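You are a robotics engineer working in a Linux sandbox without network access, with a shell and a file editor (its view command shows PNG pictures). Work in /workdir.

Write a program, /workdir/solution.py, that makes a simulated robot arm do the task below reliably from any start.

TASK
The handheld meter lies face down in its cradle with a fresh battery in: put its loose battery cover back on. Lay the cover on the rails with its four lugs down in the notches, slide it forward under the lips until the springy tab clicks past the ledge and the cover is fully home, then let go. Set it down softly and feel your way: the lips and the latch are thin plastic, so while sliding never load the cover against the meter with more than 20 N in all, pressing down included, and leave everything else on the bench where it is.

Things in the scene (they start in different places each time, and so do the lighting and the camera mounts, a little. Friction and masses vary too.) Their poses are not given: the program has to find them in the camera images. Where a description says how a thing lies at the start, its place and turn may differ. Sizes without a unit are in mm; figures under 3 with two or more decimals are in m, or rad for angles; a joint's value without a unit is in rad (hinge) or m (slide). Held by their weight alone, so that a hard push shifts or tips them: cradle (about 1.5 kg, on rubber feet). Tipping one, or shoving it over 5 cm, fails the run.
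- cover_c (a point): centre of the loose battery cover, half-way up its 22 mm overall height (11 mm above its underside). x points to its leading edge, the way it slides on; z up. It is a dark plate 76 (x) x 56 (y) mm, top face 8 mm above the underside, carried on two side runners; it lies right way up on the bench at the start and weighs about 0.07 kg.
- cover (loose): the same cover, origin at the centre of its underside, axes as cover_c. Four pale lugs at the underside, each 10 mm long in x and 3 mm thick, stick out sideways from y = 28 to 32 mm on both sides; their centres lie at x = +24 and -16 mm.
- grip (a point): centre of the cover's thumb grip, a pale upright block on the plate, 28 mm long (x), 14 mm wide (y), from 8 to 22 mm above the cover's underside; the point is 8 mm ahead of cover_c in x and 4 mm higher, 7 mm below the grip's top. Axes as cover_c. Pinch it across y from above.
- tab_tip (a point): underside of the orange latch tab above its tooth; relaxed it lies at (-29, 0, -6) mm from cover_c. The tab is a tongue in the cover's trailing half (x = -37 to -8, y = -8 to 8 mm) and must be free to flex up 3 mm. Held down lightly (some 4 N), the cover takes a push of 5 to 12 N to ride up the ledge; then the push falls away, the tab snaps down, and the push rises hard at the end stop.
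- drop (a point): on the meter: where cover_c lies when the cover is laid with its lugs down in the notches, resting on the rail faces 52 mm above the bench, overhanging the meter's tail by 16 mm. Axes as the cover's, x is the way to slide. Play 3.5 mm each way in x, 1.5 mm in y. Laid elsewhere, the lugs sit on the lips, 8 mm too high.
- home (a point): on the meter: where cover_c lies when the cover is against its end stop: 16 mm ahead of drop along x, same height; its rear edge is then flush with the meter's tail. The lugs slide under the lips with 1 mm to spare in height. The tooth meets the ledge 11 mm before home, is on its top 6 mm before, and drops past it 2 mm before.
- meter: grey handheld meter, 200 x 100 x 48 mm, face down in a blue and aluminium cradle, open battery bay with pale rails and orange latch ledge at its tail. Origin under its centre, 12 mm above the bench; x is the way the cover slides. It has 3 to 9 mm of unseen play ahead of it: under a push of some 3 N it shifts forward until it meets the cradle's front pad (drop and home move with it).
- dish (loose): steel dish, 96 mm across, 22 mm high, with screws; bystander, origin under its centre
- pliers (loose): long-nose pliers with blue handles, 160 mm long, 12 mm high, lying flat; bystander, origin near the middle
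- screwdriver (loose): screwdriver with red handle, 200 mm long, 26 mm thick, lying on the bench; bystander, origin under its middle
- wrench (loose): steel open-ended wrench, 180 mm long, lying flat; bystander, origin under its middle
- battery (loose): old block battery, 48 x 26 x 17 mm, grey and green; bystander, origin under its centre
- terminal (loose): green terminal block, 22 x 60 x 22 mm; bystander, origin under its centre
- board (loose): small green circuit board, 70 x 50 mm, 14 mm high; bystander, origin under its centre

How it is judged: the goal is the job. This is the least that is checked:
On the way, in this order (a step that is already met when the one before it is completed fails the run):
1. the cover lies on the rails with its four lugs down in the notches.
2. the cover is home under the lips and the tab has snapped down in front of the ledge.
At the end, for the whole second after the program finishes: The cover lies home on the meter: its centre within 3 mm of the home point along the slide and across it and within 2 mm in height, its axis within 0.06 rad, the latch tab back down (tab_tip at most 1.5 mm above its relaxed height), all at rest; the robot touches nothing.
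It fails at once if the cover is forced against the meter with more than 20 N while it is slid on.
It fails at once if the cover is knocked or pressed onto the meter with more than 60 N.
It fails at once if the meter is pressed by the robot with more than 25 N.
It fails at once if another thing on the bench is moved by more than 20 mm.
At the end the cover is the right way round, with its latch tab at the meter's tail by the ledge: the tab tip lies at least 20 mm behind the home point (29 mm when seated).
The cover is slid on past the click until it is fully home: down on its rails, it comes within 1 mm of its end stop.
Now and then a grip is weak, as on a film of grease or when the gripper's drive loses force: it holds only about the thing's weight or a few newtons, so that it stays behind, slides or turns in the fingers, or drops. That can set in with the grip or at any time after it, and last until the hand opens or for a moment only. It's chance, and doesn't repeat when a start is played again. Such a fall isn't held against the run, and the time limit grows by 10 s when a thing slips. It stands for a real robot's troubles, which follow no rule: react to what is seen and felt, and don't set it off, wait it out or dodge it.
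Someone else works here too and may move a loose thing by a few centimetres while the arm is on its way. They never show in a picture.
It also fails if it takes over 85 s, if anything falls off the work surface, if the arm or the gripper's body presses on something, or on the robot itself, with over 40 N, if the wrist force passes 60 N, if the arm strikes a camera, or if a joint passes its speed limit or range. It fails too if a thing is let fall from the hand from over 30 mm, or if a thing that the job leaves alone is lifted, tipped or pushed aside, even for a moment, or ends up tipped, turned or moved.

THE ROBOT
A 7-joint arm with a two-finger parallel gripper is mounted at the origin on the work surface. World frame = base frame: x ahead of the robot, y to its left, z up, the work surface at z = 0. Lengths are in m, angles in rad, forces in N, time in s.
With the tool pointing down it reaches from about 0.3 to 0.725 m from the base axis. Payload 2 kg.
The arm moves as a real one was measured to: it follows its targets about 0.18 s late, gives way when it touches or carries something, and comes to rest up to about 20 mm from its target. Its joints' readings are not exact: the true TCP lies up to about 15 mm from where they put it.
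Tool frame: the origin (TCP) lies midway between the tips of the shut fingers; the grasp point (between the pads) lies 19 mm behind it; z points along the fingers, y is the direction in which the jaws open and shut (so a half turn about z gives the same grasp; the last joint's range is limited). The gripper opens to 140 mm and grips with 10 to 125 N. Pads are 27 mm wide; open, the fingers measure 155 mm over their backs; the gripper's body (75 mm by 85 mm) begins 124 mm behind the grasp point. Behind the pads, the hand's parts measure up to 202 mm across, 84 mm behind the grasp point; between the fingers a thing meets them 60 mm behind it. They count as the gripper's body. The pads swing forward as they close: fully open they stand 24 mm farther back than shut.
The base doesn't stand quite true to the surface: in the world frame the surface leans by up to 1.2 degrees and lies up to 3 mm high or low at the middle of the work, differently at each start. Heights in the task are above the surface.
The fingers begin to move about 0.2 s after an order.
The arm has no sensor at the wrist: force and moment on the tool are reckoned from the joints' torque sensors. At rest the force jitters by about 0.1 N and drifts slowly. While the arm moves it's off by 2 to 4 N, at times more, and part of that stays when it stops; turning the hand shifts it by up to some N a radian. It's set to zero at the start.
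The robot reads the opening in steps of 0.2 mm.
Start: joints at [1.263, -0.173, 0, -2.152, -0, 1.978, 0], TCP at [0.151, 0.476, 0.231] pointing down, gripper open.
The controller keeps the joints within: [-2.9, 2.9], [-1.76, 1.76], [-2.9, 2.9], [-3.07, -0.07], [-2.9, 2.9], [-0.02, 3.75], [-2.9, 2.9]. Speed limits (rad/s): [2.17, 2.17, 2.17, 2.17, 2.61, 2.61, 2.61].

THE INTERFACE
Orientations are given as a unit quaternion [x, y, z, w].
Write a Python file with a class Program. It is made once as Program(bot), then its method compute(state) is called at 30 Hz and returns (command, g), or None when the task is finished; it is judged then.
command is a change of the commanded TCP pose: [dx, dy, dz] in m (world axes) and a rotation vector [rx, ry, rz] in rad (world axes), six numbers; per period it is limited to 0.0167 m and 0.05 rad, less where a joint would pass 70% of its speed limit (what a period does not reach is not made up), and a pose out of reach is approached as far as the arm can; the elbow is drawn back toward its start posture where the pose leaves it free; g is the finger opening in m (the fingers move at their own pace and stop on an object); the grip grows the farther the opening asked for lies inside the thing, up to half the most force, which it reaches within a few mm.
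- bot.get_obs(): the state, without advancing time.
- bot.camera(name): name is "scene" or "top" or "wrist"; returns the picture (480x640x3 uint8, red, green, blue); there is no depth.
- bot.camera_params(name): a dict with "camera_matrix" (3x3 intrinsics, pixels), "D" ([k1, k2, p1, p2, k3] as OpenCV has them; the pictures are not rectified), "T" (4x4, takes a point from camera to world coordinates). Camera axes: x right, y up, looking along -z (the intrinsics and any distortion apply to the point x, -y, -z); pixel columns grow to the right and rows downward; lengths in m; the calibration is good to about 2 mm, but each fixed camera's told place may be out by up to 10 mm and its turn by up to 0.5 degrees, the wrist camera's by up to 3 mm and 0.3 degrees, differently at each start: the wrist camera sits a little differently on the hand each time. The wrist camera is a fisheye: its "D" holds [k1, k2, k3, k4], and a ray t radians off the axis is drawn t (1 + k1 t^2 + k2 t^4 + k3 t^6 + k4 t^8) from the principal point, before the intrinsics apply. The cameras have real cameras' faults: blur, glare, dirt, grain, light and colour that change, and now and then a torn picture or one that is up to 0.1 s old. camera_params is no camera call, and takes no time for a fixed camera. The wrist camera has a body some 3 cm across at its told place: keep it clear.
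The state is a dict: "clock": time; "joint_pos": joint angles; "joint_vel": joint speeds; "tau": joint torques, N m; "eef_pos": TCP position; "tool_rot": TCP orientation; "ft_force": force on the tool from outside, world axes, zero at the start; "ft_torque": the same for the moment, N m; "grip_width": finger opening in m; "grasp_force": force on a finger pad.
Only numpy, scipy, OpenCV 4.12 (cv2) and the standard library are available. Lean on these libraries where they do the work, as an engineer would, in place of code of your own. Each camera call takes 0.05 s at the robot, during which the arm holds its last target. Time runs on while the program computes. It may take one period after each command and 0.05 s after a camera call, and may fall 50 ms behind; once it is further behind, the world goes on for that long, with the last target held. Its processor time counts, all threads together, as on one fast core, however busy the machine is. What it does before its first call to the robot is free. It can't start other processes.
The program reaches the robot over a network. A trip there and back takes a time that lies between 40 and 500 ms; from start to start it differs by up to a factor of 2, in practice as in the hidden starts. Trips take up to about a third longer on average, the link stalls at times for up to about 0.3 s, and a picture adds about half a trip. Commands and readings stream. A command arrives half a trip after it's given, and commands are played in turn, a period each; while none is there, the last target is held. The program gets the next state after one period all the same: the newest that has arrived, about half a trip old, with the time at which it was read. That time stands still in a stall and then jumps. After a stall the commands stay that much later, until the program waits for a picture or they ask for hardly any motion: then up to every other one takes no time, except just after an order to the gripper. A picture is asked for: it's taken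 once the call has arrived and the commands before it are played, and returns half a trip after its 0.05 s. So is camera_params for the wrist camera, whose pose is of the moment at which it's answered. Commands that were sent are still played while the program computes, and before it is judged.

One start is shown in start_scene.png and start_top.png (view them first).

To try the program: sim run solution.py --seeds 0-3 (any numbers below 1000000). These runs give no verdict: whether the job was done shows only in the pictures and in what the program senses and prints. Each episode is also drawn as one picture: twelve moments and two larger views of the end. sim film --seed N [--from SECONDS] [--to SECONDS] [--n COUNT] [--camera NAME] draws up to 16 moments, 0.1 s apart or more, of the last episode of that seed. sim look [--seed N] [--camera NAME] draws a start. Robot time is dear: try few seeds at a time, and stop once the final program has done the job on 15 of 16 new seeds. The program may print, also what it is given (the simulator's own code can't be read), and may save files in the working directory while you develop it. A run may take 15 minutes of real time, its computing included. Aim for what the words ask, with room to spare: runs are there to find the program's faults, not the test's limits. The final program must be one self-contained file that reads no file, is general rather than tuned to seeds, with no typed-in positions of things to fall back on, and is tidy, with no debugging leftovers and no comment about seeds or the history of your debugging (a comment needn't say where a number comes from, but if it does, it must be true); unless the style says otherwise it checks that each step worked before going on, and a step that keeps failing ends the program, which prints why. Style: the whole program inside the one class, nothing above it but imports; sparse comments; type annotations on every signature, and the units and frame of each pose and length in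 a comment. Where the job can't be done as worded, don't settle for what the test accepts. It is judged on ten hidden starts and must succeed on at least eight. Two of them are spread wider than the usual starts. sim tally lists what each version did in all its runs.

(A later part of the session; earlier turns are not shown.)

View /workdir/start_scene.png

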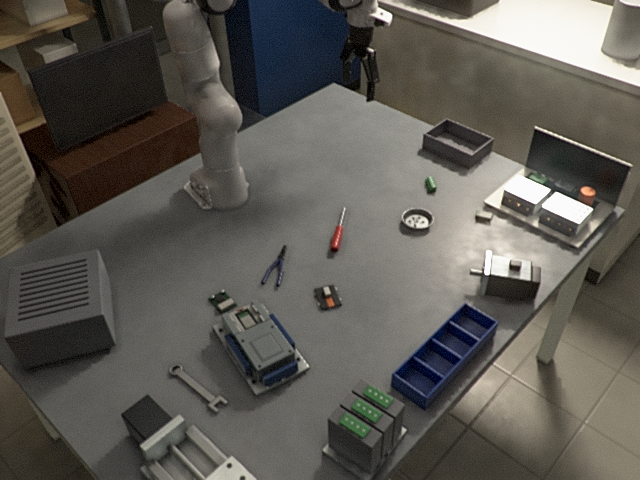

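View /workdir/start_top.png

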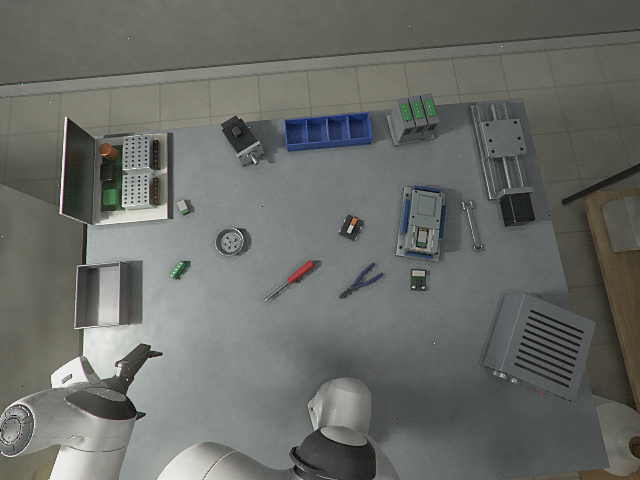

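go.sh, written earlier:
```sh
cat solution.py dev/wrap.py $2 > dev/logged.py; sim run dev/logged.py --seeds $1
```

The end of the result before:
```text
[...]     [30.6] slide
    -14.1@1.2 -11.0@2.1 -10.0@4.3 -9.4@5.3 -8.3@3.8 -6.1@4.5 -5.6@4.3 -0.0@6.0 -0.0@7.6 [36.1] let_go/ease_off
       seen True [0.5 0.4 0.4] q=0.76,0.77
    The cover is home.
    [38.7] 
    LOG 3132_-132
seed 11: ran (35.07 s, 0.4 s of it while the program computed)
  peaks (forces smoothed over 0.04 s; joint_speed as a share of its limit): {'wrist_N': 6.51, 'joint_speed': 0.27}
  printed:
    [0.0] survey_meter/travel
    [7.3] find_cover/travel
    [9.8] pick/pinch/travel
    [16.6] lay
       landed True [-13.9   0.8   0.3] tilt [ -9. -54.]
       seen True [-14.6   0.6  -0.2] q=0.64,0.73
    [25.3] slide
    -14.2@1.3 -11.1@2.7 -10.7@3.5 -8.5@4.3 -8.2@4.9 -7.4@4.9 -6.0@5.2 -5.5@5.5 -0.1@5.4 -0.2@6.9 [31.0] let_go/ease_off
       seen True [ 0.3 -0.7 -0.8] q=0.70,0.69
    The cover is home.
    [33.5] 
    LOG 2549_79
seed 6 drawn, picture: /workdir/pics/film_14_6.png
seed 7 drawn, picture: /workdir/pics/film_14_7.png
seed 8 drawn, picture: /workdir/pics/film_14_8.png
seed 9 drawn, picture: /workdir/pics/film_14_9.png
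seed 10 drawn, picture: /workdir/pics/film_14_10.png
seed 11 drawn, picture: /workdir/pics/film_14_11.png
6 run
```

```bash
cd /workdir; python3 - <<'E'
import sys; sys.path.insert(0,'dev')
from ov import *
ser=[];o=[]
for k in ['3120_-92','2421_-214','2998_167','2887_184','3132_-132','2549_79']:
    d=pickle.load(open(f'data/r_{k}.pkl','rb'));L=[l for l in d['log'] if l['phase'].startswith('lay/')]
    A=lambda k:np.array([l[k] for l in L]);Rm=L[0]['meter'][:3,:3]
    e=(A('eef_pos')-A('goal')[:,:3,3])@Rm*1e3;z=(A('eef_pos')-A('eef_pos')[-1])@Rm[:,2]*200
    rot=(R.from_quat(A('tool_rot'))*R.from_matrix(A('goal')[:,:3,:3]).inv()).as_rotvec()@Rm*100
    ser.append((k+' ex ey height/5 roll pitch yaw(10mrad)',A('clock'),np.clip(np.c_[e[:,:2],z,rot],-4,4)));o.append(tile(d,len(d['views'])-1,False,4,(240,180,125,125)))
plot(ser,'pics/t2.png');save('pics/t.png',np.vstack([np.hstack(o[:3]),np.hstack(o[3:])]))
E
```

View /workdir/pics/t2.png

View /workdir/pics/t.png

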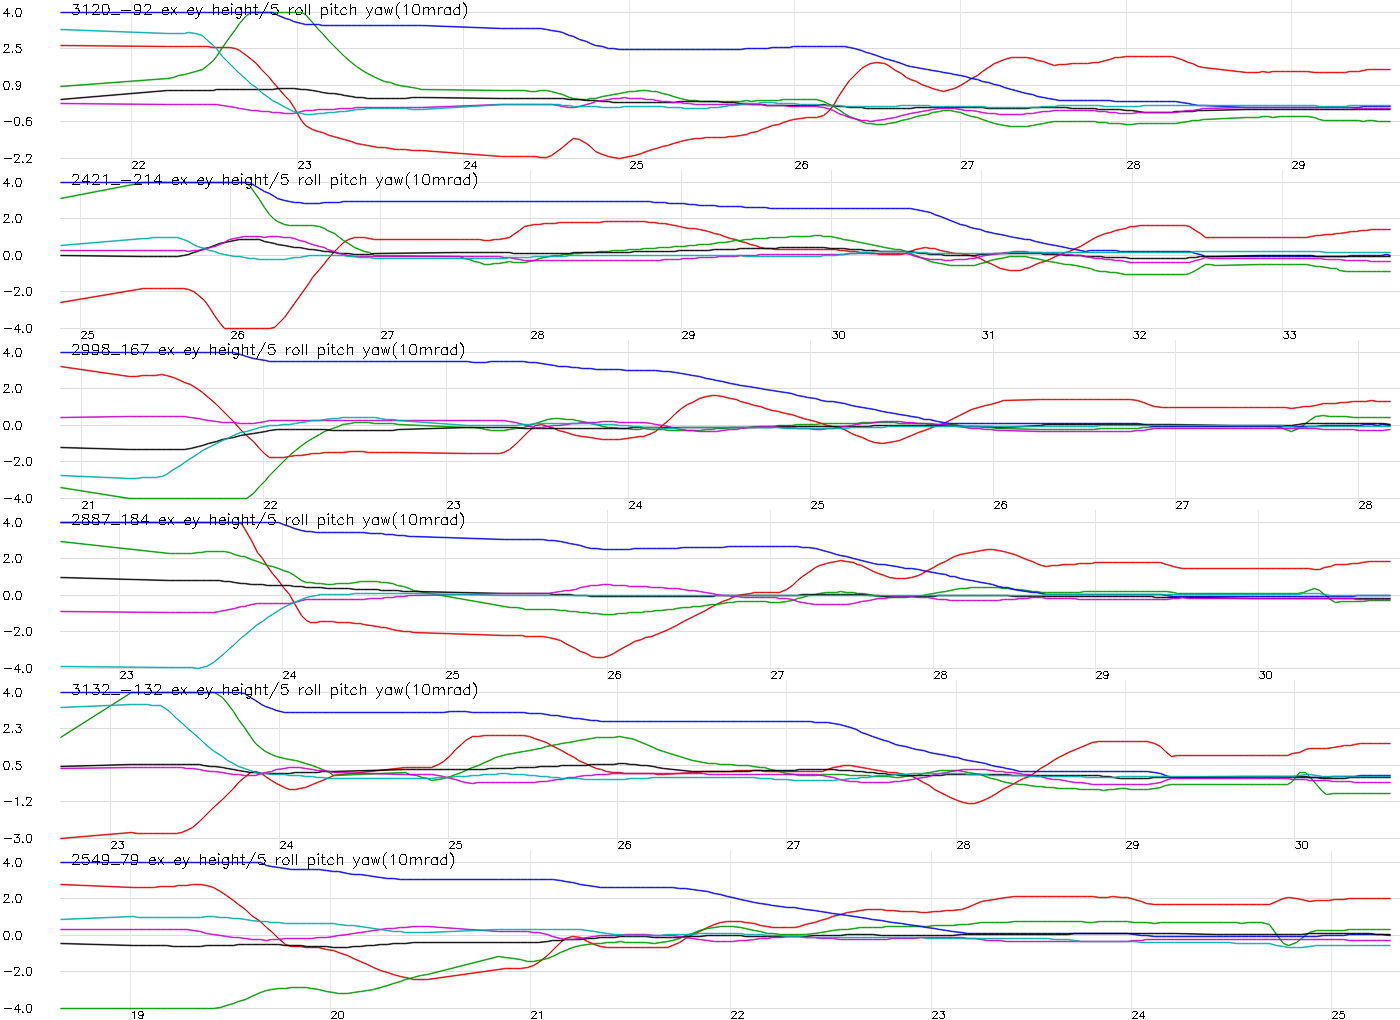

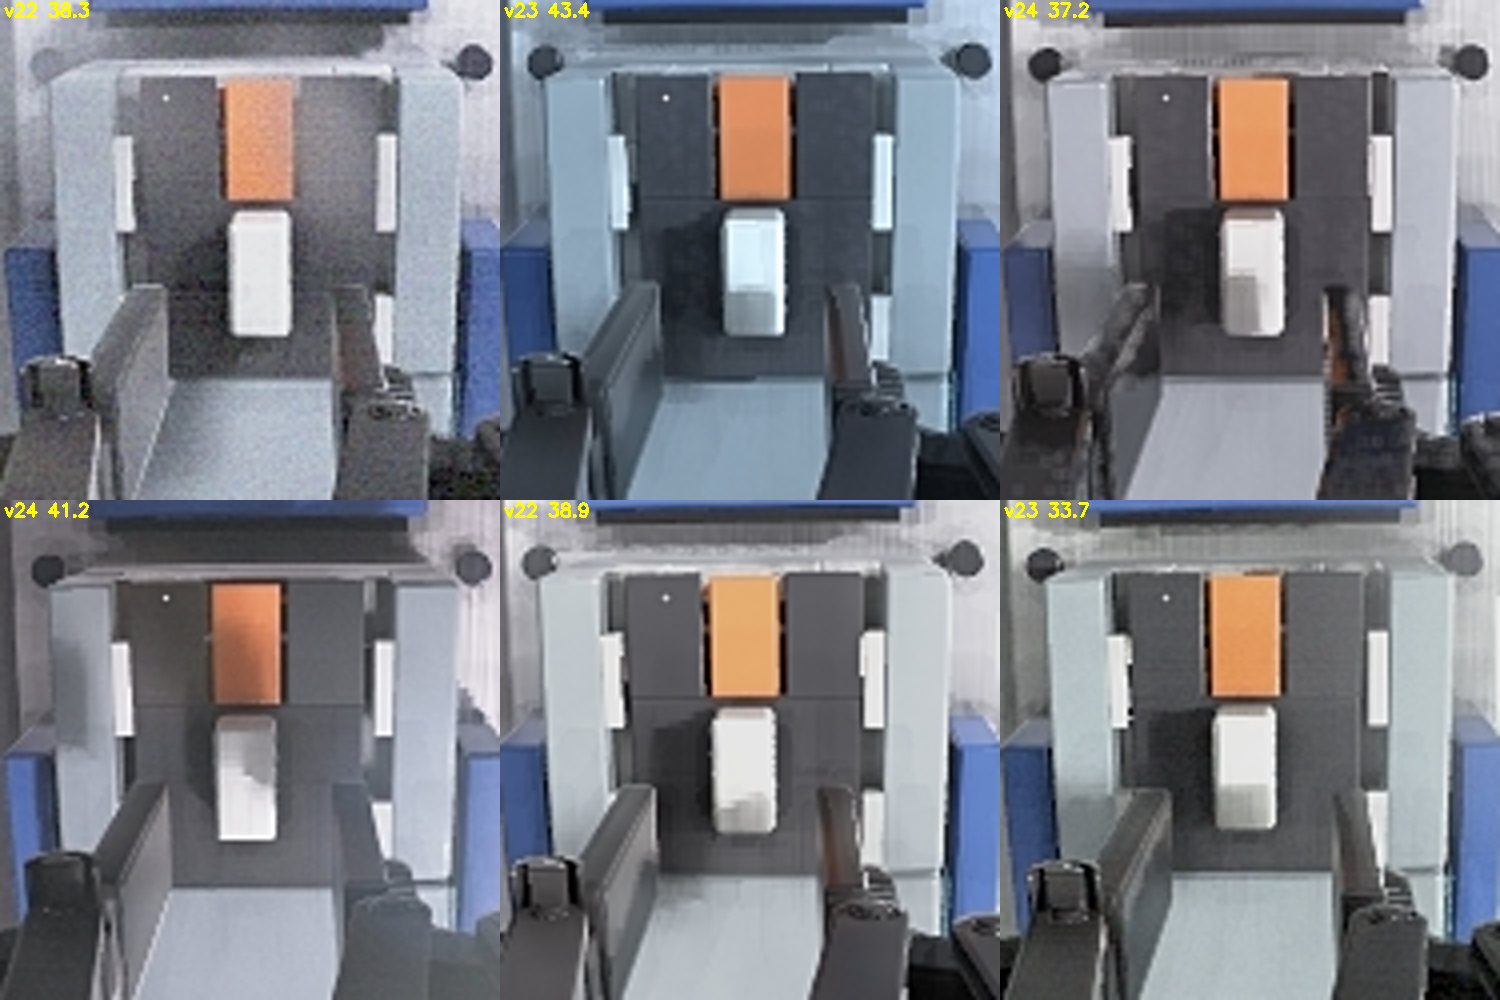

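```bash
cd /workdir; python3 - <<'E'
import sys; sys.path.insert(0,'dev')
from arm import *
from scipy.ndimage import gaussian_filter1d as gf
np.set_printoptions(precision=2)
for k in ['3120_-92','2421_-214','2998_167','2887_184','3132_-132','2549_79','2699_-5','2609_10']:
    L=pickle.load(open(f'data/r_{k}.pkl','rb'))['log'];q=np.array([l['joint_pos'] for l in L]);v=gf(np.array([l['joint_vel'] for l in L]),1,axis=0);T=[];V=[]
    for i in range(8,len(L)):
        l=L[i]
        if not any(w in l['phase'] for w in('glide','settle')): continue
        J=jac(q[i],l['eef_pos']);e=np.linalg.pinv(J)@Program.twist(L[i-6]['sent'],pose(l['eef_pos'],l['tool_rot']))
        T.append((Kq+J.T@Kx@J)@e-(Kd+J.T@Kxd@J)@v[i]);V.append(v[i])
    T,V=np.array(T),np.array(V);o=[]
    for j in (1,3,4,5,6):
        a=T[(V[:,j]>.003)&(V[:,j]<.03),j];b=T[(V[:,j]<-.003)&(V[:,j]>-.03),j]
        o.append((np.median(a)-np.median(b))/2 if len(a)>2 and len(b)>2 else np.nan)
    print(k,np.array(o))
E
```

```text
3120_-92 [ nan 1.52 0.67  nan 0.45]
2421_-214 [0.58 1.29 0.95  nan  nan]
2998_167 [0.6  1.39 0.61  nan 0.43]
2887_184 [ nan 1.72  nan  nan 0.44]
3132_-132 [0.54 1.05 0.7   nan 0.44]
2549_79 [ nan 1.21 0.83  nan 0.54]
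2699_-5 [0.57 1.46 0.97 1.12 0.48]
2609_10 [0.74 1.27 0.96  nan 0.52]
```

```bash
cd /workdir; python3 - <<'E'
s=open('dev/arm.py').read()
s=s.replace("np.array([.6,.85,.6,1.15,.85,.72,.47])*rng.uniform(.8,1.25,7)","np.array([.6,.65,.6,1.4,.82,.8,.47])*rng.uniform(.8,1.2,7)")
s=s.replace("p.job=job()","p.held=np.linalg.inv(p.pose(p.grasp,(np.pi,0,0)));p.job=job()")
s=s.replace("p.placing(.021),.03);yield from p.settle(.0006,.006,.8)","p.placing(.016),.025);yield from p.settle(.0005,.006,1)").replace("p.placing(.014),.015);t=a.t;yield from p.settle(.0006","p.placing(.013),.015);t=a.t;yield from p.settle(.0005").replace("touch_down(.017)","touch_down(.013)").replace("0<e[2]<.009","0.003<e[2]<.009")
a=s.index("    F=Program.FRICTION*");b=s.index("        r=Pool")
s=s[:a]+'''    F=Program.FRICTION;S=Program.JOINT_SLACK;G=np.array([0,.45,0,.95,.55,.5,.3])
    for kw in [dict(FRICTION=F),dict(FRICTION=G),dict(FRICTION=G,TRIM_GAIN=1.3),dict(FRICTION=G,JOINT_SLACK=S*[1,1,1,.6,1,1,1]),dict(FRICTION=G,JOINT_SLACK=S*[1,1,1,1.6,1,1,1]),dict(FRICTION=G*[1,1,1,1.2,1,1,1],TRIM_GAIN=1.4)]:
'''+s[b:]
s=s.replace("range(32)","range(48)").replace("E.max(0).round(1)","np.percentile(E,95,axis=0).round(1)")
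open('dev/arm.py','w').write(s)
E
OMP_NUM_THREADS=1 python3 dev/arm.py
```

```text
['FRICTION'] 0.99 [1.  0.4 8.8 1.5 1.8 1.7] [1.5 0.7 9.  3.  3.1 3.9]
['FRICTION'] 0.83 [1.  0.4 8.8 1.6 1.6 1.8] [1.3 0.7 9.  2.6 2.5 3.8]
['FRICTION', 'TRIM_GAIN'] 0.9 [1.  0.4 8.8 1.7 1.5 2. ] [1.5 0.8 9.  3.1 2.9 4.4]
['FRICTION', 'JOINT_SLACK'] 0.82 [1.  0.4 8.8 1.6 1.6 1.8] [1.3 0.8 9.  2.8 2.6 3.8]
['FRICTION', 'JOINT_SLACK'] 0.85 [1.  0.4 8.8 1.6 1.6 1.8] [1.4 0.7 9.  2.6 2.4 3.9]
['FRICTION', 'TRIM_GAIN'] 0.8 [1.  0.4 8.8 1.7 1.4 2.1] [1.3 0.8 9.  3.  2.4 4.4]
```

```bash
cd /workdir; python3 - <<'E'
s=open('solution.py').read()
def rep(a,b):
    global s
    assert s.count(a)==1,(s.count(a),a); s=s.replace(a,b)
rep("np.array([0, .5, 0, .6, .5, .42, .27])  # N m made up for; help makes joints 1 and 3 hunt","np.array([0, .45, 0, .95, .55, .5, .3])  # N m made up for; any at joints 1 and 3 makes them hunt")
rep("    RAILS =","    CREEP = 0.0008  # m that the hand drifts forward as it sinks\n    RAILS =")
rep("self.pose((self.DROP, 0, height)","self.pose((self.DROP - self.CREEP, 0, height)")
open('solution.py','w').write(s)
E
cat > dev/inj.py <<'E'

Logged = Program
class Program(Logged):
    n=0; done=False
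    def compute(s,st):
        r=super().compute(st)
        if r is None: return r
        if s.tops and not hasattr(s,'mode'):
            y=s.meter[1,3]; s.mode='mid' if y<-.15 else 'lips' if y<-.05 else 'meter' if y<.2 else 'askew'; print('MODE',s.mode)
            if s.mode=='askew': s.WRIST_RANGE=2.42
        if s.phase=='lay' and not s.done and s.mode in('mid','meter'):
            d=np.linalg.norm(st['eef_pos'][:2]-s.meter[:2,3])
            if d<(.33 if s.mode=='mid' else .07): s.done=True; s.n=3; print('INJECT drop',st['clock'])
        if s.n>0: s.n-=1; return r[0],.024
        return r
    def placing(s,h):
        T=super().placing(h)
        if s.mode=='lips' and not s.done: T=T@s.pose((0,.003,0))
        return T
    def touch_down(s,d):
        r=yield from super().touch_down(d)
        if s.opening==s.PINCH and s.mode=='lips': s.done=True
        return r
E
for s in 12 13 15 28; do bash dev/go.sh $s dev/inj.py; done
```

```text
seed 12: ran (58.09 s, 0.62 s of it while the program computed)
  peaks (forces smoothed over 0.04 s; joint_speed as a share of its limit): {'wrist_N': 7.35, 'joint_speed': 0.33}
  printed:
    [0.1] survey_meter/travel
    MODE mid
    [8.2] find_cover/travel
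    [11.8] pick/pinch/travel
    [20.1] lay
    INJECT drop 21.275
    The cover slipped from the fingers.
    [21.8] find_cover/set_fingers
    [23.9] pick/pinch/travel
    [33.4] lay
       landed True [-15.8  -0.5  -0.7] tilt [-27. -40.]
       seen True [-16.3  -1.2  -0.9] q=0.70,0.81
    The grip is weak.
    [45.8] slide
    -14.0@0.0 -10.8@1.2 -10.4@2.2 -9.7@3.1 -8.6@3.8 -8.0@4.2 -7.1@3.9 -4.9@4.6 -0.2@3.2 -0.0@5.2 -0.0@6.4 -0.0@7.6 [53.7] let_go/ease_off
       seen True [-0.2 -0.2 -1.1] q=0.55,0.92
    The cover is home.
    [56.4] 
    LOG 2613_268
seed 12 drawn, picture: /workdir/pics/film_15_12.png
1 run
seed 13: ran (51.06 s, 0.5 s of it while the program computed)
  peaks (forces smoothed over 0.04 s; joint_speed as a share of its limit): {'wrist_N': 6.8, 'joint_speed': 0.31}; upsets: ['cover was moved 32 mm at 9.9 s']
  printed:
    [0.1] survey_meter/travel
    MODE lips
    [8.2] find_cover/travel
    [11.8] pick/pinch/travel
    [20.6] lay
       landed True [-17.2  -3.1   8.5] tilt [-12. -22.]
    The lugs are on the lips: lifting to aim again.
       landed True [-17.9   0.1   0.9] tilt [-12. -22.]
       seen True [-18.3  -0.1   0.2] q=0.65,0.73
    [38.8] slide
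    -13.8@1.3 -11.4@1.8 -11.2@2.9 -10.6@3.9 -9.4@4.9 -6.9@5.1 -6.8@4.5 -5.7@5.7 -5.6@6.9 -0.2@6.0 -0.0@6.8 [46.6] let_go/ease_off
       seen True [ 0.2 -0.1 -0.4] q=0.47,0.86
    The cover is home.
    [49.3] 
    LOG 3079_1
seed 13 drawn, picture: /workdir/pics/film_16_13.png
1 run
seed 15: ran (52.55 s, 0.56 s of it while the program computed)
  peaks (forces smoothed over 0.04 s; joint_speed as a share of its limit): {'wrist_N': 8.42, 'joint_speed': 0.7}
  printed:
    [0.1] survey_meter/travel
    MODE meter
    [7.4] find_cover/travel
    [10.5] pick/pinch/travel
    [18.6] lay
    INJECT drop 20.4833
    The cover slipped from the fingers.
    [21.0] find_cover/set_fingers
    [22.7] pick/pinch/travel
    [32.1] lay
       landed True [-15.6   1.1   2.2] tilt [  6. -45.]
       seen True [-15.9  -0.3   0.7] q=0.57,0.60
    [42.1] slide
    -13.6@0.1 -11.2@1.5 -10.3@2.8 -8.8@3.0 -8.2@3.7 -7.0@4.5 -5.9@3.4 -0.3@5.8 -0.4@7.2 [48.1] let_go/ease_off
       seen True [ 0. -0.  0.] q=0.52,0.81
    The cover is home.
    [50.8] 
    LOG 2648_-69
seed 15 drawn, picture: /workdir/pics/film_17_15.png
1 run
seed 28: ran (50.27 s, 0.44 s of it while the program computed)
  peaks (forces smoothed over 0.04 s; joint_speed as a share of its limit): {'wrist_N': 6.73, 'joint_speed': 0.68}
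  printed:
    [0.1] survey_meter/travel
    MODE askew
    [6.1] find_cover/travel
    [10.0] pick/pinch/travel
    The grip is askew in the fingers: turning the cover into the wrist's range.
    [17.2] find_cover/set_fingers
    [19.8] pick/pinch/travel
    [27.6] lay
       landed True [-17.2   1.3   2.2] tilt [ 11. -60.]
       seen True [-16.3   0.8   0.3] q=0.60,0.55
    [38.4] slide
    -14.5@0.7 -11.2@1.9 -10.3@2.5 -8.6@2.9 -6.6@2.7 -6.7@3.2 -6.6@3.3 -5.5@4.4 -5.3@5.5 -0.2@4.6 -0.0@5.6 -0.0@7.1 [46.0] let_go/ease_off
       seen True [ 0.9 -1.4 -0.7] q=0.68,0.61
    The cover is home.
    [48.6] 
    LOG 2758_15
seed 28 drawn, picture: /workdir/pics/film_18_28.png
1 run
```

```bash
cd /workdir; python3 - <<'E'
import sys; sys.path.insert(0,'dev')
from common import *
for k in ['2648_-69','2758_15','2609_10','2887_184']:
    L=pickle.load(open(f'data/r_{k}.pkl','rb'))['log'];v=np.array([l['joint_vel'] for l in L]);i,j=np.unravel_index(abs(v).argmax(),v.shape)
    print(k,L[i]['clock'],L[i]['phase'],j,v[i],'q7max',max(abs(l['joint_pos'][6]) for l in L))
    print(v[i-8:i+6,j], np.diff([l['clock'] for l in L[i-14:i+6]]).round(2))
E
sim film --seed 15 --from 20.2 --to 27 --n 12 --camera wrist
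```

```text
2648_-69 19.975 lay 6 [ 0.4088 -0.2188  0.2337 -0.3052 -0.0484  0.1047  1.8283] q7max 1.9441683075783218
[1.7276 1.7583 1.7865 1.7979 1.8122 1.8208 1.8226 1.8266 1.8283 1.8279 1.8272 1.8241 1.8192 1.8047] [0.04 0.02 0.04 0.03 0.03 0.03 0.03 0.04 0.02 0.03 0.04 0.03 0.03 0.03 0.03 0.03 0.03 0.03 0.04]
2758_15 29.475 lay 6 [ 0.2922 -0.2888  0.2424 -0.3786  0.0014  0.1373  1.7789] q7max 2.4498502082234173
[1.7266 1.7418 1.7531 1.7613 1.7668 1.7748 1.7771 1.7782 1.7789 1.7753 1.7715 1.7661 1.7595 1.7484] [0.03 0.03 0.03 0.03 0.03 0.03 0.04 0.03 0.03 0.02 0.04 0.03 0.04 0.03 0.04 0.03 0.03 0.03 0.03]
2609_10 19.5833 lay 6 [ 0.2624 -0.06    0.0664 -0.1009 -0.0005  0.0898  1.5948] q7max 2.7950926222196633
[1.5506 1.5581 1.5705 1.578  1.5856 1.5882 1.5931 1.5942 1.5948 1.5935 1.5914 1.5844 1.5799 1.5729] [0.03 0.03 0.03 0.04 0.03 0.03 0.02 0.04 0.03 0.03 0.03 0.03 0.03 0.03 0.03 0.03 0.03 0.03 0.03]
2887_184 20.525 lay 6 [ 0.0156 -0.1464  0.1914 -0.2114 -0.0289  0.0742 -1.0461] q7max 2.7409618568897143
[-1.0113 -1.0173 -1.0247 -1.0306 -1.0341 -1.0374 -1.0405 -1.0452 -1.0461 -1.0448 -1.0442 -1.0403 -1.0346 -1.0276] [0.04 0.03 0.02 0.03 0.05 0.02 0.02 0.04 0.03 0.03 0.03 0.03 0.03 0.02 0.04 0.03 0.03 0.03 0.04]
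picture: /workdir/pics/part_0_15.png
```

View /workdir/pics/part_0_15.png

```bash
cd /workdir; cat solution.py
```

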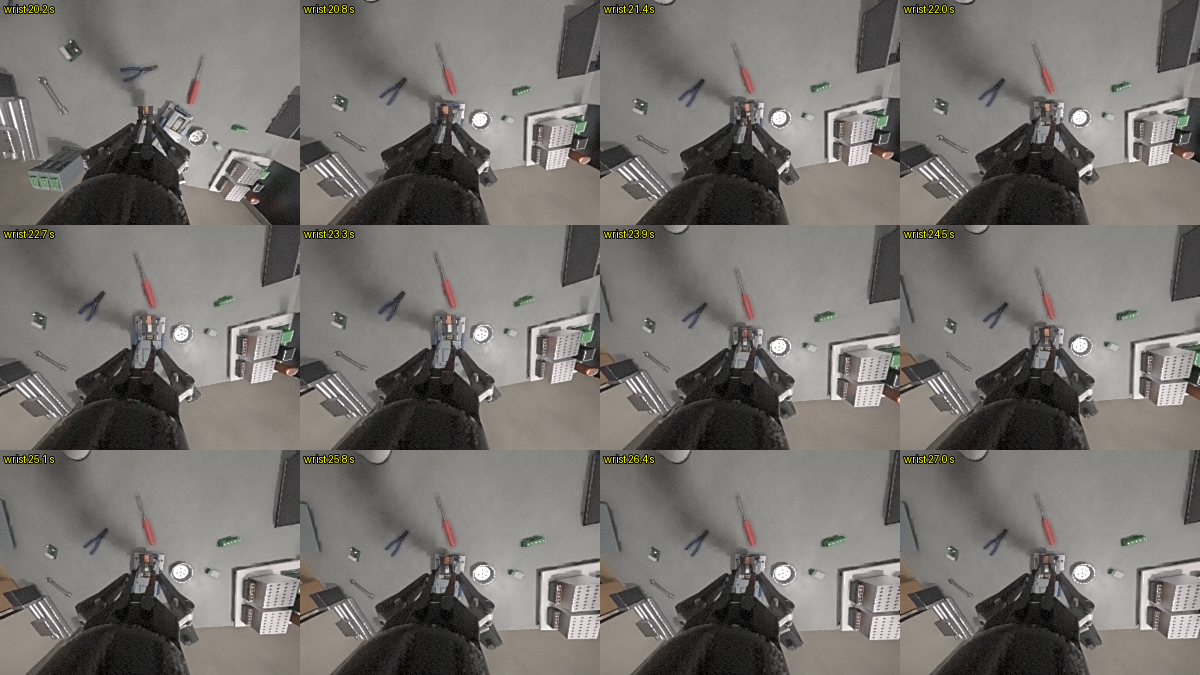

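```text
from collections import deque
from typing import Any, Generator, Optional, Sequence

import cv2
import numpy as np
from scipy.spatial.transform import Rotation


class Program:
    """Lays the battery cover on the meter's rails and slides it home.

    Units are m, rad, N and s unless marked mm. A pose is a 4x4 matrix into the world frame as the
    joint readings give it; a twist is a shift and a rotation vector in world axes.
    Cover frame: centre of the underside, x to the leading edge, z up.
    Meter frame: the cover frame when the cover is home. Hand frame: the tool frame.
    """

    Steps = Generator[np.ndarray, None, Any]  # yields one command per period

    RATE = 30.0  # Hz
    LAG = 9  # periods from giving a command to reading its effect
    # Modified Denavit-Hartenberg rows: a (m), d (m), alpha (rad).
    LINKS = ((0, .333, 0), (0, 0, -np.pi / 2), (0, .316, np.pi / 2), (.0825, 0, np.pi / 2),
             (-.0825, .384, -np.pi / 2), (0, 0, np.pi / 2), (.088, 0, np.pi / 2))
    JOINT_SPRING = np.diag([40., 30, 50, 25, 35, 25, 10])  # N m/rad
    TOOL_SPRING = np.diag([400., 400, 400, 15, 15, 15])  # N/m, N m/rad
    FRICTION = np.array([0, .45, 0, .95, .55, .5, .3])  # N m made up for; any at joints 1 and 3 makes them hunt
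    JOINT_SLACK = np.array([3, 3, 3, 4, 8, 8, 10]) * 1e-3  # rad of error for full friction help
    TRIM_GAIN = 1.7  # 1/s
    TRIM_LIMIT = np.array([.025, .025, .025, .07, .07, .07])  # twist
    WRIST_RANGE = 2.78  # rad, last joint
    REACH = (0.33, 0.70)  # m from the base axis that moves and viewpoints keep within

    WIDE, OPEN, LOOSE, PINCH = 0.14, 0.036, 0.021, 0.004  # finger openings, m
    FIRM = 25.0  # N on a pad, the least for a sound grip
    DROP = -0.016  # m, x of the cover in the meter frame with its lugs in the notches
    CREEP = 0.0008  # m that the hand drifts forward as it sinks
    RAILS = 0.052  # m above the bench
    HOLD_DOWN = 3.0  # N
    PUSH_LIMIT = 15.0  # N
    TRIES = 8

    # Edges in the thing's frame, mm, mirrored in y: the axis they cross, the place on that axis, their
    # span on the other, z, whether the channel rises along the axis (0: either way), the channel.
    METER_EDGES = (
        ('y', 49.8, -36, 34, 6.5, 0, 0), ('y', 33.8, -22, -2, 8, -1, 0), ('y', 33.8, 18, 36, 8, -1, 0),
        ('y', 29.5, -22, -2, 8, 1, 0), ('y', 29.3, 18, 36, 7.9, 1, 0), ('y', 34.2, -36, -26, 7.9, 1, 0),
        ('y', 34, 2, 14, 8, 1, 0), ('x', -23.6, 31, 33, 8, 1, 0), ('x', -0.6, 31, 33, 8, -1, 0),
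        ('x', 16.3, 31, 33, 8, 1, 0), ('x', -37, 36, 48, 8, 1, 0), ('x', 37, 36, 48, 8, -1, 0),
        ('x', 39.2, 0, 27, 8, 1, 0), ('y', 18.9, -28, 28, 0.1, 1, 0), ('x', -30, 0, 16, 0, -1, 0),
        ('y', 13.1, -8, 24, -2.3, -1, 0), ('x', -9.9, 0, 11, -2.2, -1, 2), ('x', -21.8, 0, 11, -2.3, 1, 2),
        ('x', 27.2, 0, 11, -2.2, -1, 0), ('y', 9, -35, -33, 3.3, -1, 1), ('y', 30.2, 80, 144, 8.1, 1, 0),
        ('x', 76.3, 0, 28, 8.1, -1, 0), ('x', 146, 0, 28, 8.3, 1, 0), ('y', 24.6, 85, 139, 7.9, -1, 0),
        ('x', 81.9, 0, 23, 9.6, 1, 0))
    COVER_EDGES = (
        ('y', 8.2, -35, -10, 8, -1, 1), ('x', -37, 0, 6.5, 8, 1, 1), ('x', -8, 0, 6.5, 8, -1, 1),
        ('x', -38, 11, 26, 8, -1, 0), ('x', 38, 0, 26, 8, 1, 0), ('y', 28, -36, 36, 8, 1, 0),
        ('y', 32, -19.5, -12.5, 3, -1, 0), ('y', 32, 20.5, 27.5, 3, -1, 0), ('x', -21, 29.5, 31, 3, 1, 0),
        ('x', -11, 29.5, 31, 3, -1, 0), ('x', 19, 29.5, 31, 3, 1, 0), ('x', 29, 29.5, 31, 3, -1, 0),
        ('y', 7, -3, 20, 22, -1, 0), ('x', 22, 0, 5, 22, -1, 0))
    KNOWN = 1e-5  # spread of what a fit is to leave as it is
    GOOD_FIT, FAIR_FIT = 0.5, 0.33  # least quality of an edge fit: in the open, and behind the fingers
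    LIKENESS = 0.6  # least template score for the cover
    CHANNELS = np.array([[.4, .4, .2], [.8, -.2, -.6], [-.7, 1, -.3]])  # bright, orange, green from RGB
    # Looks from above in the thing's frame, mm, mirrored in y: x from, x to, y from, y to, RGB.
    CRADLE_FACES = (
        (-54, -46, 0, 41, (35, 50, 105)), (-46, -41, 0, 37, (25, 25, 25)), (10, 120, 52, 63, (55, 80, 150)),
        (166, 174, 0, 41, (55, 80, 150)), (38, 162, 0, 50, (135, 148, 152)))
    BAY_FACES = (
        (-38, 38, 0, 50, (135, 148, 152)), (-38, 38, 0, 34, (165, 165, 165)), (-30, 38, 0, 19, (40, 40, 40)),
        (-22, -10, 0, 13, (65, 125, 70)), (-10, 27, 0, 13, (165, 165, 165)), (27, 35, 0, 12, (110, 80, 35)),
        (-36, -32, 0, 9, (215, 115, 60)))
    COVER_FACES = (
        (-38, 38, 0, 28, (50, 50, 53)), (-21, -11, 28, 32, (185, 185, 180)), (19, 29, 28, 32, (185, 185, 180)),
        (-37, -8, 0, 8, (205, 105, 50)), (-6, 22, 0, 7, (200, 200, 195)))
    # Boxes that hide edges, in the thing's frame, mm, mirrored in y: low and high corner.
    COVER_BOXES = (((-39, 0, 0), (39, 29, 8)), ((-22, 28, 0), (-10, 33, 3)), ((18, 28, 0), (30, 33, 3)))
    METER_BOXES = (((-24.5, 29, 4), (.5, 50, 7.5)), ((15.5, 29, 4), (38, 50, 7.5)))

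    def __init__(self, bot: Any) -> None:
        self.bot = bot
        self.edges = {'meter': self.edge_points(self.METER_EDGES), 'cover': self.edge_points(self.COVER_EDGES)}
        self.faces = {'meter': self.CRADLE_FACES + self.BAY_FACES, 'bay': self.BAY_FACES, 'cover': self.COVER_FACES}
        self.state = bot.get_obs()
        self.start = self.hand()  # pose
        self.sent = self.start  # pose last commanded
        self.goal = self.start  # pose the hand should have
        self.past = deque([self.start] * self.LAG, self.LAG)  # recent goals
        self.trim = np.zeros(6)  # twist that makes up for the arm's sag
        self.help = np.zeros(7)  # share of each joint's friction that is made up for
        self.opening = self.WIDE
        self.lens = bot.camera_params('wrist')
        self.mount = np.linalg.inv(self.start) @ self.lens['T']  # wrist camera in the hand frame
        self.meter = self.cover = np.eye(4)  # poses
        self.grasp = np.array([.009, 0, .008])  # m, the TCP in the cover frame when pinching
        self.held = np.eye(4)  # the cover's pose in the hand frame
        self.tare = np.zeros(3)  # N, world: the force read when nothing is touched
        self.rock = 0.012  # rad, the next change of roll to try on a cover that sticks
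        self.job = self.run()

    def compute(self, state: dict) -> Optional[tuple[np.ndarray, float]]:
        stalled = 0 < state['clock'] == self.state['clock']
        self.state = state
        if stalled:
            return np.zeros(6), self.opening
        try:
            return next(self.job), self.opening
        except StopIteration:
            return None
        except RuntimeError as reason:
            print(f'Giving up: {reason}')
            return None

    # The job

    def run(self) -> Steps:
        self.meter, self.cover = self.overview('meter'), self.overview('cover')
        yield from self.survey_meter()
        seen = seated = False
        for _ in range(self.TRIES):
            if not (seen and self.in_bay()):
                yield from self.find_cover()
            if seated and self.in_bay() and self.on_meter()[0] > -.0025:
                print('The cover is home.')
                return
            if self.in_bay():
                ready = yield from self.pinch()
            else:
                ready = (yield from self.pick()) and (yield from self.lay())
            seen = seated = False
            if ready:
                seated = yield from self.slide()
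                yield from self.let_go()
                seen = self.see_both(self.cover)
        yield from self.set_fingers(self.OPEN)
        yield from self.rise(.03)
        raise RuntimeError(f'the cover is still not home after {self.TRIES} tries')

    def overview(self, thing: str) -> np.ndarray:
        """Rough pose of the meter or the cover, from the top camera."""
        middle = self.pose((.55, 0, self.RAILS if thing == 'meter' else 0))  # of the ground the arm can reach
        for _ in range(3):
            view = dict(self.bot.camera_params('top'), image=self.bot.camera('top'))
            found, score = self.search(view, thing, middle, (.25, .55), .006 if thing == 'meter' else .003, np.pi)
            if thing == 'cover' and score > self.LIKENESS:
                return found
            if thing == 'meter':
                # The cradle looks much the same both ways round: the bay tells which end is the tail.
                ends = [self.search(view, 'bay', end, (.02, .02), .002, 0.15)
                        for end in (found, found @ self.pose((.12, 0, 0), (0, 0, np.pi)))]
                found, score = self.best(ends)
                if score > 0.25:
                    return found
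        raise RuntimeError(f'the top camera does not show the {thing}')

    def survey_meter(self) -> Steps:
        """Measures the meter from both sides, so that errors in its tilt cancel."""
        yield from self.travel(self.viewpoint(self.meter, (.06, 0, .09)))
        for _ in range(3):
            view = self.look()
            guess, _ = self.search(view, 'bay', self.meter, (.06, .06), .0015, 0.25)
            found, quality = self.fit(view, 'meter', guess, (.01, .01, .015, .03, .03, .05), 6)
            if quality > self.GOOD_FIT:
                break
        else:
            raise RuntimeError('the wrist camera does not show the meter')
        self.meter, poses = found, [found]
        for side in (.035, -.035):
            yield from self.travel(self.viewpoint(self.meter, (.075, side, .035)))
            if not self.see_meter((.004, .004, .004, .05, .05, .03), 4):
                raise RuntimeError('the meter cannot be measured')
            poses.append(self.meter)
        poses = np.array(poses)
        self.meter = self.pose(poses[1:, :3, 3].mean(0), Rotation.from_matrix(poses[:, :3, :3]).mean().as_rotvec())

    def find_cover(self) -> Steps:
        """Finds the cover, on the bench or the meter, near where it was last known."""
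        for attempt in range(2):
            if self.opening < self.OPEN:
                yield from self.set_fingers(self.OPEN)
            self.opening = self.OPEN
            yield from self.rise_to(self.meter[2, 3] + .032)
            above = self.levelled(self.cover)
            above[2, 3] = self.meter[2, 3]
            yield from self.travel(self.viewpoint(above, (.06, 0, .04)))
            if self.spot_cover(.11) or self.spot_cover(.2):
                return
            if attempt == 0:
                print('The cover is not where it was: looking from the top.')
                yield from self.rise_to(self.start[2, 3])
                yield from self.travel(self.start)
                self.cover = self.overview('cover')
        raise RuntimeError('the cover cannot be found lying right way up')

    def pinch(self) -> Steps:
        """Sets the fingertips on the plate either side of the grip and shuts them."""
        for _ in range(3):
            yield from self.travel(self.over(self.cover, self.grasp + (0, 0, .023)))
            aimed = self.cover
            if not ((self.see_both(aimed) if self.in_bay() else self.see_cover()) or self.spot_cover(.08)):
                print('The cover is out of sight.')
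                return False
            change = self.twist(self.cover, aimed)
            if np.linalg.norm(change[:2]) < .008 and abs(change[5]) < .15:
                break
        else:
            return False
        yield from self.glide(self.over(self.cover, self.grasp + (0, 0, .008)), .02)
        yield from self.settle(.001, .012, 2.0)
        if not (yield from self.touch_down(.024)):
            print('The fingers do not meet the cover.')
            return False
        return (yield from self.shut())

    def shut(self) -> Steps:
        """Shuts the fingers on the grip, and again if the pads feel too little force."""
        for _ in range(3):
            for self.opening in np.linspace(.018, .009, 12):  # slowly: a snap would knock the cover aside
                yield np.zeros(6)
            yield from self.set_fingers(self.PINCH)
            if not self.holding():
                print('The fingers missed the grip.')
                return False
            if self.state['grasp_force'] > self.FIRM:
                return True
            print('The grip is weak.')
            yield from self.set_fingers(self.LOOSE)
        return False

    def pick(self) -> Steps:
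        if not (yield from self.pinch()):
            return False
        if self.state['grip_width'] > .0135:
            print("The grip is askew in the fingers: turning the cover into the wrist's range.")
            turn = self.pose(turn=(0, 0, -0.5 * np.sign(self.state['joint_pos'][6])))
            yield from self.rise(.004)
            yield from self.travel(self.goal @ turn)
            self.cover = self.cover @ np.linalg.inv(turn)
            return False
        self.held = np.linalg.inv(self.pose(self.grasp, (np.pi, 0, 0)))
        if not self.see_held((.004, .004, .001, .001, .001, .001)):
            print('The cover is not seen in the fingers.')
            return False
        self.grasp[1] = self.held[1, 3]  # the pads centre the grip, so this is the camera's own error
        rest, taken = self.goal, self.held
        yield from self.rise(.016)
        yield from self.wait(0.25)
        if self.firm() and self.see_held((.002, self.KNOWN, .001, .001, .005, .001)) and self.unmoved(taken):
            yield from self.rise_to(self.meter[2, 3] + .04)
            if self.firm():
                return True
        print('The grip does not hold the cover.')
        if self.holding():
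            yield from self.glide(self.shifted(rest, np.array([0, 0, .002, 0, 0, 0])), .05)
            yield from self.wait(0.3)
        return False

    def lay(self) -> Steps:
        """Carries the cover to the notches, sets it down and lets it settle flat on the rails."""
        for command in self.travel(self.placing(.03)):
            yield command
            if not self.holding():
                return self.lost()
            self.cover = self.hand() @ self.held
        for retry in (False, True):
            if retry:
                print('The lugs are on the lips: lifting to aim again.')
                yield from self.rise(.012)
                yield from self.wait(0.4)
            for height, speed, patience in ((.016, .025, 1.0), (.013, .015, 2.5)):
                if not self.holding():
                    return self.lost()
                if not self.see_held((.002, self.KNOWN, .0002, self.KNOWN, .002, self.KNOWN)):
                    print('The cover has turned in the fingers.')
                # The cover hides most of the edges that tell x and heading: those stay as surveyed.
                if not self.see_meter((self.KNOWN, .001, .001, self.KNOWN, self.KNOWN, self.KNOWN), 3):
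                    print('The meter is hard to make out: going by the survey.')
                yield from self.glide(self.placing(height), speed)
                yield from self.settle(.0005, .006, patience)
< truncated lines 280-531 >
...-> Steps:
        """Orders an opening (m) and holds the arm until the fingers have stopped."""
        self.opening = opening
        widths = deque(maxlen=5)
        for period in range(int(2 * self.RATE)):
            yield np.zeros(6)
            widths.append(self.state['grip_width'])
            if period > 14 and np.ptp(widths) < .0003:
                return

    def hand(self) -> np.ndarray:
        return self.pose(self.state['eef_pos'], Rotation.from_quat(self.state['tool_rot']).as_rotvec())

    def jacobian(self) -> np.ndarray:
        """Twist of the hand per joint angle."""
        frame, columns = np.eye(4), []
        for (a, d, alpha), angle in zip(self.LINKS, self.state['joint_pos']):
            frame = frame @ self.pose((a, 0, 0), (alpha, 0, 0)) @ self.pose((0, 0, d), (0, 0, angle))
            columns.append(np.r_[np.cross(frame[:3, 2], self.state['eef_pos'] - frame[:3, 3]), frame[:3, 2]])
        return np.array(columns).T

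    @staticmethod
    def wrist_angle(hand: np.ndarray) -> float:
        """About the last joint's angle (rad) for a hand pose that points down."""
        return float(np.angle(complex(*hand[:2, 3]) / complex(*hand[:2, 0])))

    @staticmethod
    def pose(place: Sequence[float] = (0, 0, 0), turn: Sequence[float] = (0, 0, 0)) -> np.ndarray:
        """Pose from a place (m) and a rotation vector (rad)."""
        result = np.eye(4)
        result[:3, :3], result[:3, 3] = cv2.Rodrigues(np.array(turn, float))[0], place
        return result

    @classmethod
    def shifted(cls, frame: np.ndarray, twist: np.ndarray) -> np.ndarray:
        result = cls.pose(turn=twist[3:]) @ frame
        result[:3, 3] = frame[:3, 3] + twist[:3]
        return result

    @staticmethod
    def twist(target: np.ndarray, origin: np.ndarray) -> np.ndarray:
        turn = Rotation.from_matrix(target[:3, :3] @ origin[:3, :3].T).as_rotvec()
        return np.r_[target[:3, 3] - origin[:3, 3], turn]

    # Vision. A spread is how far a guess may be out: three lengths (m) and three angles (rad) in its
    # own axes. A reach is how far (pixels) edges are sought.

    def look(self) -> dict:
        """A wrist picture with the camera's and the hand's poses."""
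        image = self.bot.camera('wrist')
        self.state = self.bot.get_obs()
        hand = self.hand()
        half, back = self.state['grip_width'] * 500, -24 * (self.state['grip_width'] / self.WIDE) ** 2  # mm
        boxes = (((-14, half, back - 60), (14, half + 8, back + 1)),  # pad, links, body: hand frame, mm
                 ((-15, half + 1, back - 75), (15, half + 15, back - 60)),
                 ((-10, half + 15, back - 80), (10, half + 40, back - 60)),
                 ((-15, half * .45 + 3, -125), (17, half * .7 + 45, back - 78)),
                 ((-8, 0, -200), (40, 65, -140)))
        return dict(self.lens, image=image, T=hand @ self.mount, hand=hand, screens=[(hand, boxes)],
                    smooth=cv2.GaussianBlur(image * np.float32(100 / np.median(image[150:280:4, 200:440:4])),
                                            (0, 0), 0.6))

    def see_meter(self, spread: Sequence[float], reach: float) -> bool:
        for _ in range(3):
            view = self.look()
            if self.opening == self.PINCH:
                view['screens'].append((view['hand'] @ self.held, self.COVER_BOXES))
            found, quality = self.fit(view, 'meter', self.meter, spread, reach)
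            if quality > (self.FAIR_FIT if self.opening == self.PINCH else self.GOOD_FIT):
                self.meter = found
                return True
        return False

    def see_cover(self) -> bool:
        found, quality = self.fit(self.look(), 'cover', self.cover, (.004, .004, .003, .01, .01, .05), 4)
        if quality > self.GOOD_FIT:
            self.cover = found
        return quality > self.GOOD_FIT

    def see_held(self, spread: Sequence[float]) -> bool:
        for widen in (1, 1, 4):
            view = self.look()
            found, quality = self.fit_along(view, 'cover', view['hand'] @ self.held, np.array(spread) * widen,
                                            (0, -.004, .004))
            if quality > self.FAIR_FIT:
                self.cover, self.held = found, np.linalg.inv(view['hand']) @ found
                return True
        return False

    def see_both(self, guess: np.ndarray) -> bool:
        """Measures the meter, and the cover on it near the guessed pose, in one picture."""
        guess = self.shifted(guess, np.r_[0, 0, 0, self.twist(self.meter, guess)[3:]])
        for slips in ((0, -.004, -.008), (0, .004, -.004, -.008, -.012, -.016, -.02)):
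            view = self.look()
            cover, cover_quality = self.fit_along(view, 'cover', guess,
                                                  (.002, .002, .0003, self.KNOWN, self.KNOWN, .003), slips)
            view['screens'].append((cover, self.COVER_BOXES))
            meter, quality = self.fit_along(view, 'meter', self.meter,
                                            (.002, .001, self.KNOWN, self.KNOWN, self.KNOWN, .0005),
                                            (0, .003, -.003, .006))
            if min(quality, cover_quality) > self.FAIR_FIT:
                self.meter, self.cover = meter, cover
                return True
        return False

    def spot_cover(self, radius: float) -> bool:
        """Seeks the cover within this distance (m) of its last pose, at the bench's and the meter's height."""
        view = self.look()
        heights = [-self.RAILS]
        if np.linalg.norm(self.on_meter()[:2] - (.06, 0)) < radius + .06:
            heights.append(.006)
        guesses = []
        for height in heights:
            middle = self.levelled(self.cover) @ self.pose((0, 0, height - self.on_meter()[2]))
            guesses.append(self.search(view, 'cover', middle, (radius, radius), .002, np.pi))
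        guess, score = self.best(guesses)
        found, quality = self.fit(view, 'cover', guess, (.005, .005, .01, .015, .015, .08), 5)
        seen = score > self.LIKENESS and quality > self.GOOD_FIT
        if seen:
            self.cover = found
        return seen

    @staticmethod
    def best(matches: list[tuple[np.ndarray, float]]) -> tuple[np.ndarray, float]:
        return matches[int(np.argmax([score for _, score in matches]))]

    def search(self, view: dict, thing: str, middle: np.ndarray, span: tuple[float, float], cell: float,
               turn: float) -> tuple[np.ndarray, float]:
        """Best pose and score of a thing's template on a plane.

        The plane is the xy of the pose middle, sought within span (m) and turn (rad) in cells (m).
        """
        faces = self.faces[thing]
        centre = (min(face[0] for face in faces) + max(face[1] for face in faces)) / 2  # mm
        size = int(max(np.hypot(face[1] - centre, face[3]) for face in faces))  # mm
        drawing = np.full((2 * size + 1, 2 * size + 1, 3), 115, np.uint8)  # a pixel a mm: row x, column y
        for x0, x1, y0, y1, colour in faces:
            for side in (1, -1):
                cv2.rectangle(drawing, (size + side * y0, int(size + x0 - centre)),
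                              (size + side * y1, int(size + x1 - centre)), colour, -1)
        drawing = cv2.GaussianBlur(self.features(drawing), (0, 0), cell * 600)
        half = int(size / cell / 1e3)
        rows, columns = (int(length / cell) + half for length in span)
        x, y = np.mgrid[-rows:rows + 1, -columns:columns + 1] * cell
        points = np.stack([x + centre / 1e3, y, np.full_like(x, .008)], -1)
        pixels = self.project(view, middle, points.reshape(-1, 3)).reshape(*x.shape, 2).astype(np.float32)
        plane = self.features(cv2.remap(cv2.GaussianBlur(view['image'], (0, 0), 0.6), pixels, None,
                                        cv2.INTER_LINEAR, borderMode=cv2.BORDER_REPLICATE))
        disc = cv2.getStructuringElement(cv2.MORPH_ELLIPSE, (2 * half + 1,) * 2).astype(np.float32)
        contrast = (cv2.filter2D(plane ** 2, -1, disc) - cv2.filter2D(plane, -1, disc) ** 2 / disc.sum()).sum(2)
        contrast = np.sqrt(contrast[half:-half, half:-half] + .002 * disc.sum())
        best, best_score = middle, -1.0
        for angle in np.arange(-turn, turn, 2.2 / half):
            warp = cv2.getRotationMatrix2D((size, size), np.degrees(angle), 1e-3 / cell)
            warp[:, 2] += half - size
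            template = cv2.warpAffine(drawing, warp, disc.shape, borderMode=cv2.BORDER_REPLICATE)
            template = (template - template[disc > 0].mean(0)) * disc[..., None]
            match = sum(cv2.matchTemplate(plane[..., k], template[..., k], cv2.TM_CCORR) for k in range(3))
            _, score, _, (column, row) = cv2.minMaxLoc(match / (contrast * np.linalg.norm(template)))
            if score > best_score:
                place = points[row + half, column + half] * (1, 1, 0)
                best, best_score = middle @ self.pose(place, (0, 0, angle)) @ self.pose((-centre / 1e3, 0, 0)), score
        return best, best_score

    @staticmethod
    def features(image: np.ndarray) -> np.ndarray:
        """Brightness, warmth and greenness, as logarithms so that the light's strength drops out."""
        red, green, blue = cv2.split(np.log(image.astype(np.float32) + 12))
        return cv2.merge([0.4 * (red + green + blue) / 3, red - blue, green - (red + blue) / 2])

    def fit(self, view: dict, thing: str, guess: np.ndarray, spread: Sequence[float],
            reach: float) -> tuple[np.ndarray, float]:
        """Pose at which a thing's edges meet the picture's, and the share of them that do."""
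        edges = self.edges[thing]
        screens = view['screens'] + [(self.meter, self.METER_BOXES)] * (thing == 'cover')
        edges = edges[~self.hidden(view['T'][:3, 3], screens, guess, edges[:, :3])]
        if len(edges) < 30:
            return guess, 0.0
        points, across = edges[:, :3], edges[:, 3:6]
        prior, change = 1 / np.square(spread), np.zeros(6)
        for radius in np.r_[np.geomspace(reach, 1.5, 4), 1.5]:
            frame = guess @ self.pose(change[:3], change[3:])
            pixels = self.project(view, frame, points)
            flow = np.stack([self.project(view, frame, points + axis * 1e-4) - pixels
                             for axis in np.eye(3)], 1) / 1e-4  # pixels per m along the thing's axes
            along = np.einsum('na,nap->np', np.cross(across, (0, 0, 1)), flow)
            normal = along[:, ::-1] * (1, -1) / np.linalg.norm(along, axis=1, keepdims=True)
            normal *= np.sign(np.einsum('na,nap,np->n', across, flow, normal))[:, None]
            slope = np.einsum('nap,np->na', flow, normal)
            slope = np.c_[slope, np.cross(points, slope)]
            offset, strength = self.find_edges(view['smooth'], pixels, normal, edges, radius)
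            trust, step = np.minimum(strength / 16, 1), np.zeros(6)
            for _ in range(5):
                weight = 4 * trust / (1 + ((offset - slope @ step) * 4 / radius) ** 2)
                step = np.linalg.solve(slope.T @ (slope * weight[:, None]) + np.diag(prior),
                                       slope.T @ (weight * offset) - prior * change)
            change += step
        met = np.sqrt(trust) * (np.abs(offset - slope @ step) < 0.7)
        shares = met @ np.abs(across[:, :2]) / (np.abs(across[:, :2]).sum(0) + 1)  # of x edges, of y edges
        return guess @ self.pose(change[:3], change[3:]), float(np.sqrt(shares.prod()))

    def fit_along(self, view: dict, thing: str, guess: np.ndarray, spread: Sequence[float],
                  shifts: Sequence[float]) -> tuple[np.ndarray, float]:
        """The best of several fits, begun at these shifts (m) along the guess's x."""
        return self.best([self.fit(view, thing, guess @ self.pose((shift, 0, 0)), spread, 3) for shift in shifts])

    def find_edges(self, image: np.ndarray, pixels: np.ndarray, normal: np.ndarray, edges: np.ndarray,
                   radius: float) -> tuple[np.ndarray, np.ndarray]:
        """Offset (pixels) and strength of the likeliest edge along each normal; strength 0 for none."""
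        ruler = np.arange(-np.ceil(radius) - 1, np.ceil(radius) + 1.1, .5)
        line = (pixels[:, None] + ruler[:, None] * normal[:, None]).astype(np.float32)
        values = np.einsum('nsc,nc->ns', cv2.remap(image, line, None, cv2.INTER_CUBIC),
                           self.CHANNELS[edges[:, 7].astype(int)])
        rise = values[:, 2:] - values[:, :-2]
        rise = np.where(edges[:, 6:7] == 0, np.abs(rise), rise * edges[:, 6:7])
        before, here, after, ruler = rise[:, :-2], rise[:, 1:-1], rise[:, 2:], ruler[2:-2]
        peaks = np.where((here >= before) & (here > after) & (here > 2.5), here, 0)
        best = np.arange(len(peaks)), (peaks * np.exp(-.5 * (ruler / radius) ** 2)).argmax(1)
        bend = np.minimum(before[best] - 2 * here[best] + after[best], -1e-6)
        return ruler[best[1]] + np.clip((before[best] - after[best]) / bend, -1, 1) / 4, peaks[best]

    @staticmethod
    def edge_points(edges: Sequence[tuple]) -> np.ndarray:
        """Rows of place (m) and crossing direction in the thing's frame, sense, channel."""
        rows = []
        for axis, at, first, last, z, sense, channel in edges:
            for along in np.linspace(first, last, max(5, int((last - first) / 2) + 1)):
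                for side in (1, -1):
                    where = (along, side * at, z, 0, side, 0) if axis == 'y' else (at, side * along, z, 1, 0, 0)
                    rows.append((*where, sense, channel))
        return np.array(rows) * (1e-3, 1e-3, 1e-3, 1, 1, 1, 1, 1)

    @staticmethod
    def hidden(eye: np.ndarray, screens: list, frame: np.ndarray, points: np.ndarray) -> np.ndarray:
        """Which points (m, in the given frame) the screens, each a pose and boxes, keep from the eye (m, world)."""
        result = np.zeros(len(points), bool)
        rays = points @ frame[:3, :3].T + frame[:3, 3] - eye
        for screen, boxes in screens:
            corners = np.concatenate([boxes, np.multiply(boxes, (1, -1, 1))]) / 1e3
            cuts = (corners - (eye - screen[:3, 3]) @ screen[:3, :3])[:, :, None] / (rays @ screen[:3, :3] + 1e-12)
            enter, leave = cuts.min(1).max(2), cuts.max(1).min(2)
            result |= ((enter < leave) & (enter < 1) & (leave > 0)).any(0)
        return result

    @staticmethod
    def project(view: dict, frame: np.ndarray, points: np.ndarray) -> np.ndarray:
        """Pixels of points (m, in the given frame)."""
        relative = np.linalg.inv(view['T']) @ frame
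        seen = (points @ relative[:3, :3].T + relative[:3, 3]) * (1, -1, -1)
        if len(view['D']) == 4:
            flat = seen[None, :, :2] / np.maximum(seen[None, :, 2:], 1e-3)
            return cv2.fisheye.distortPoints(flat, view['camera_matrix'], view['D']).reshape(-1, 2)
        return cv2.projectPoints(seen, np.zeros(3), np.zeros(3), view['camera_matrix'], view['D'])[0].reshape(-1, 2)
```

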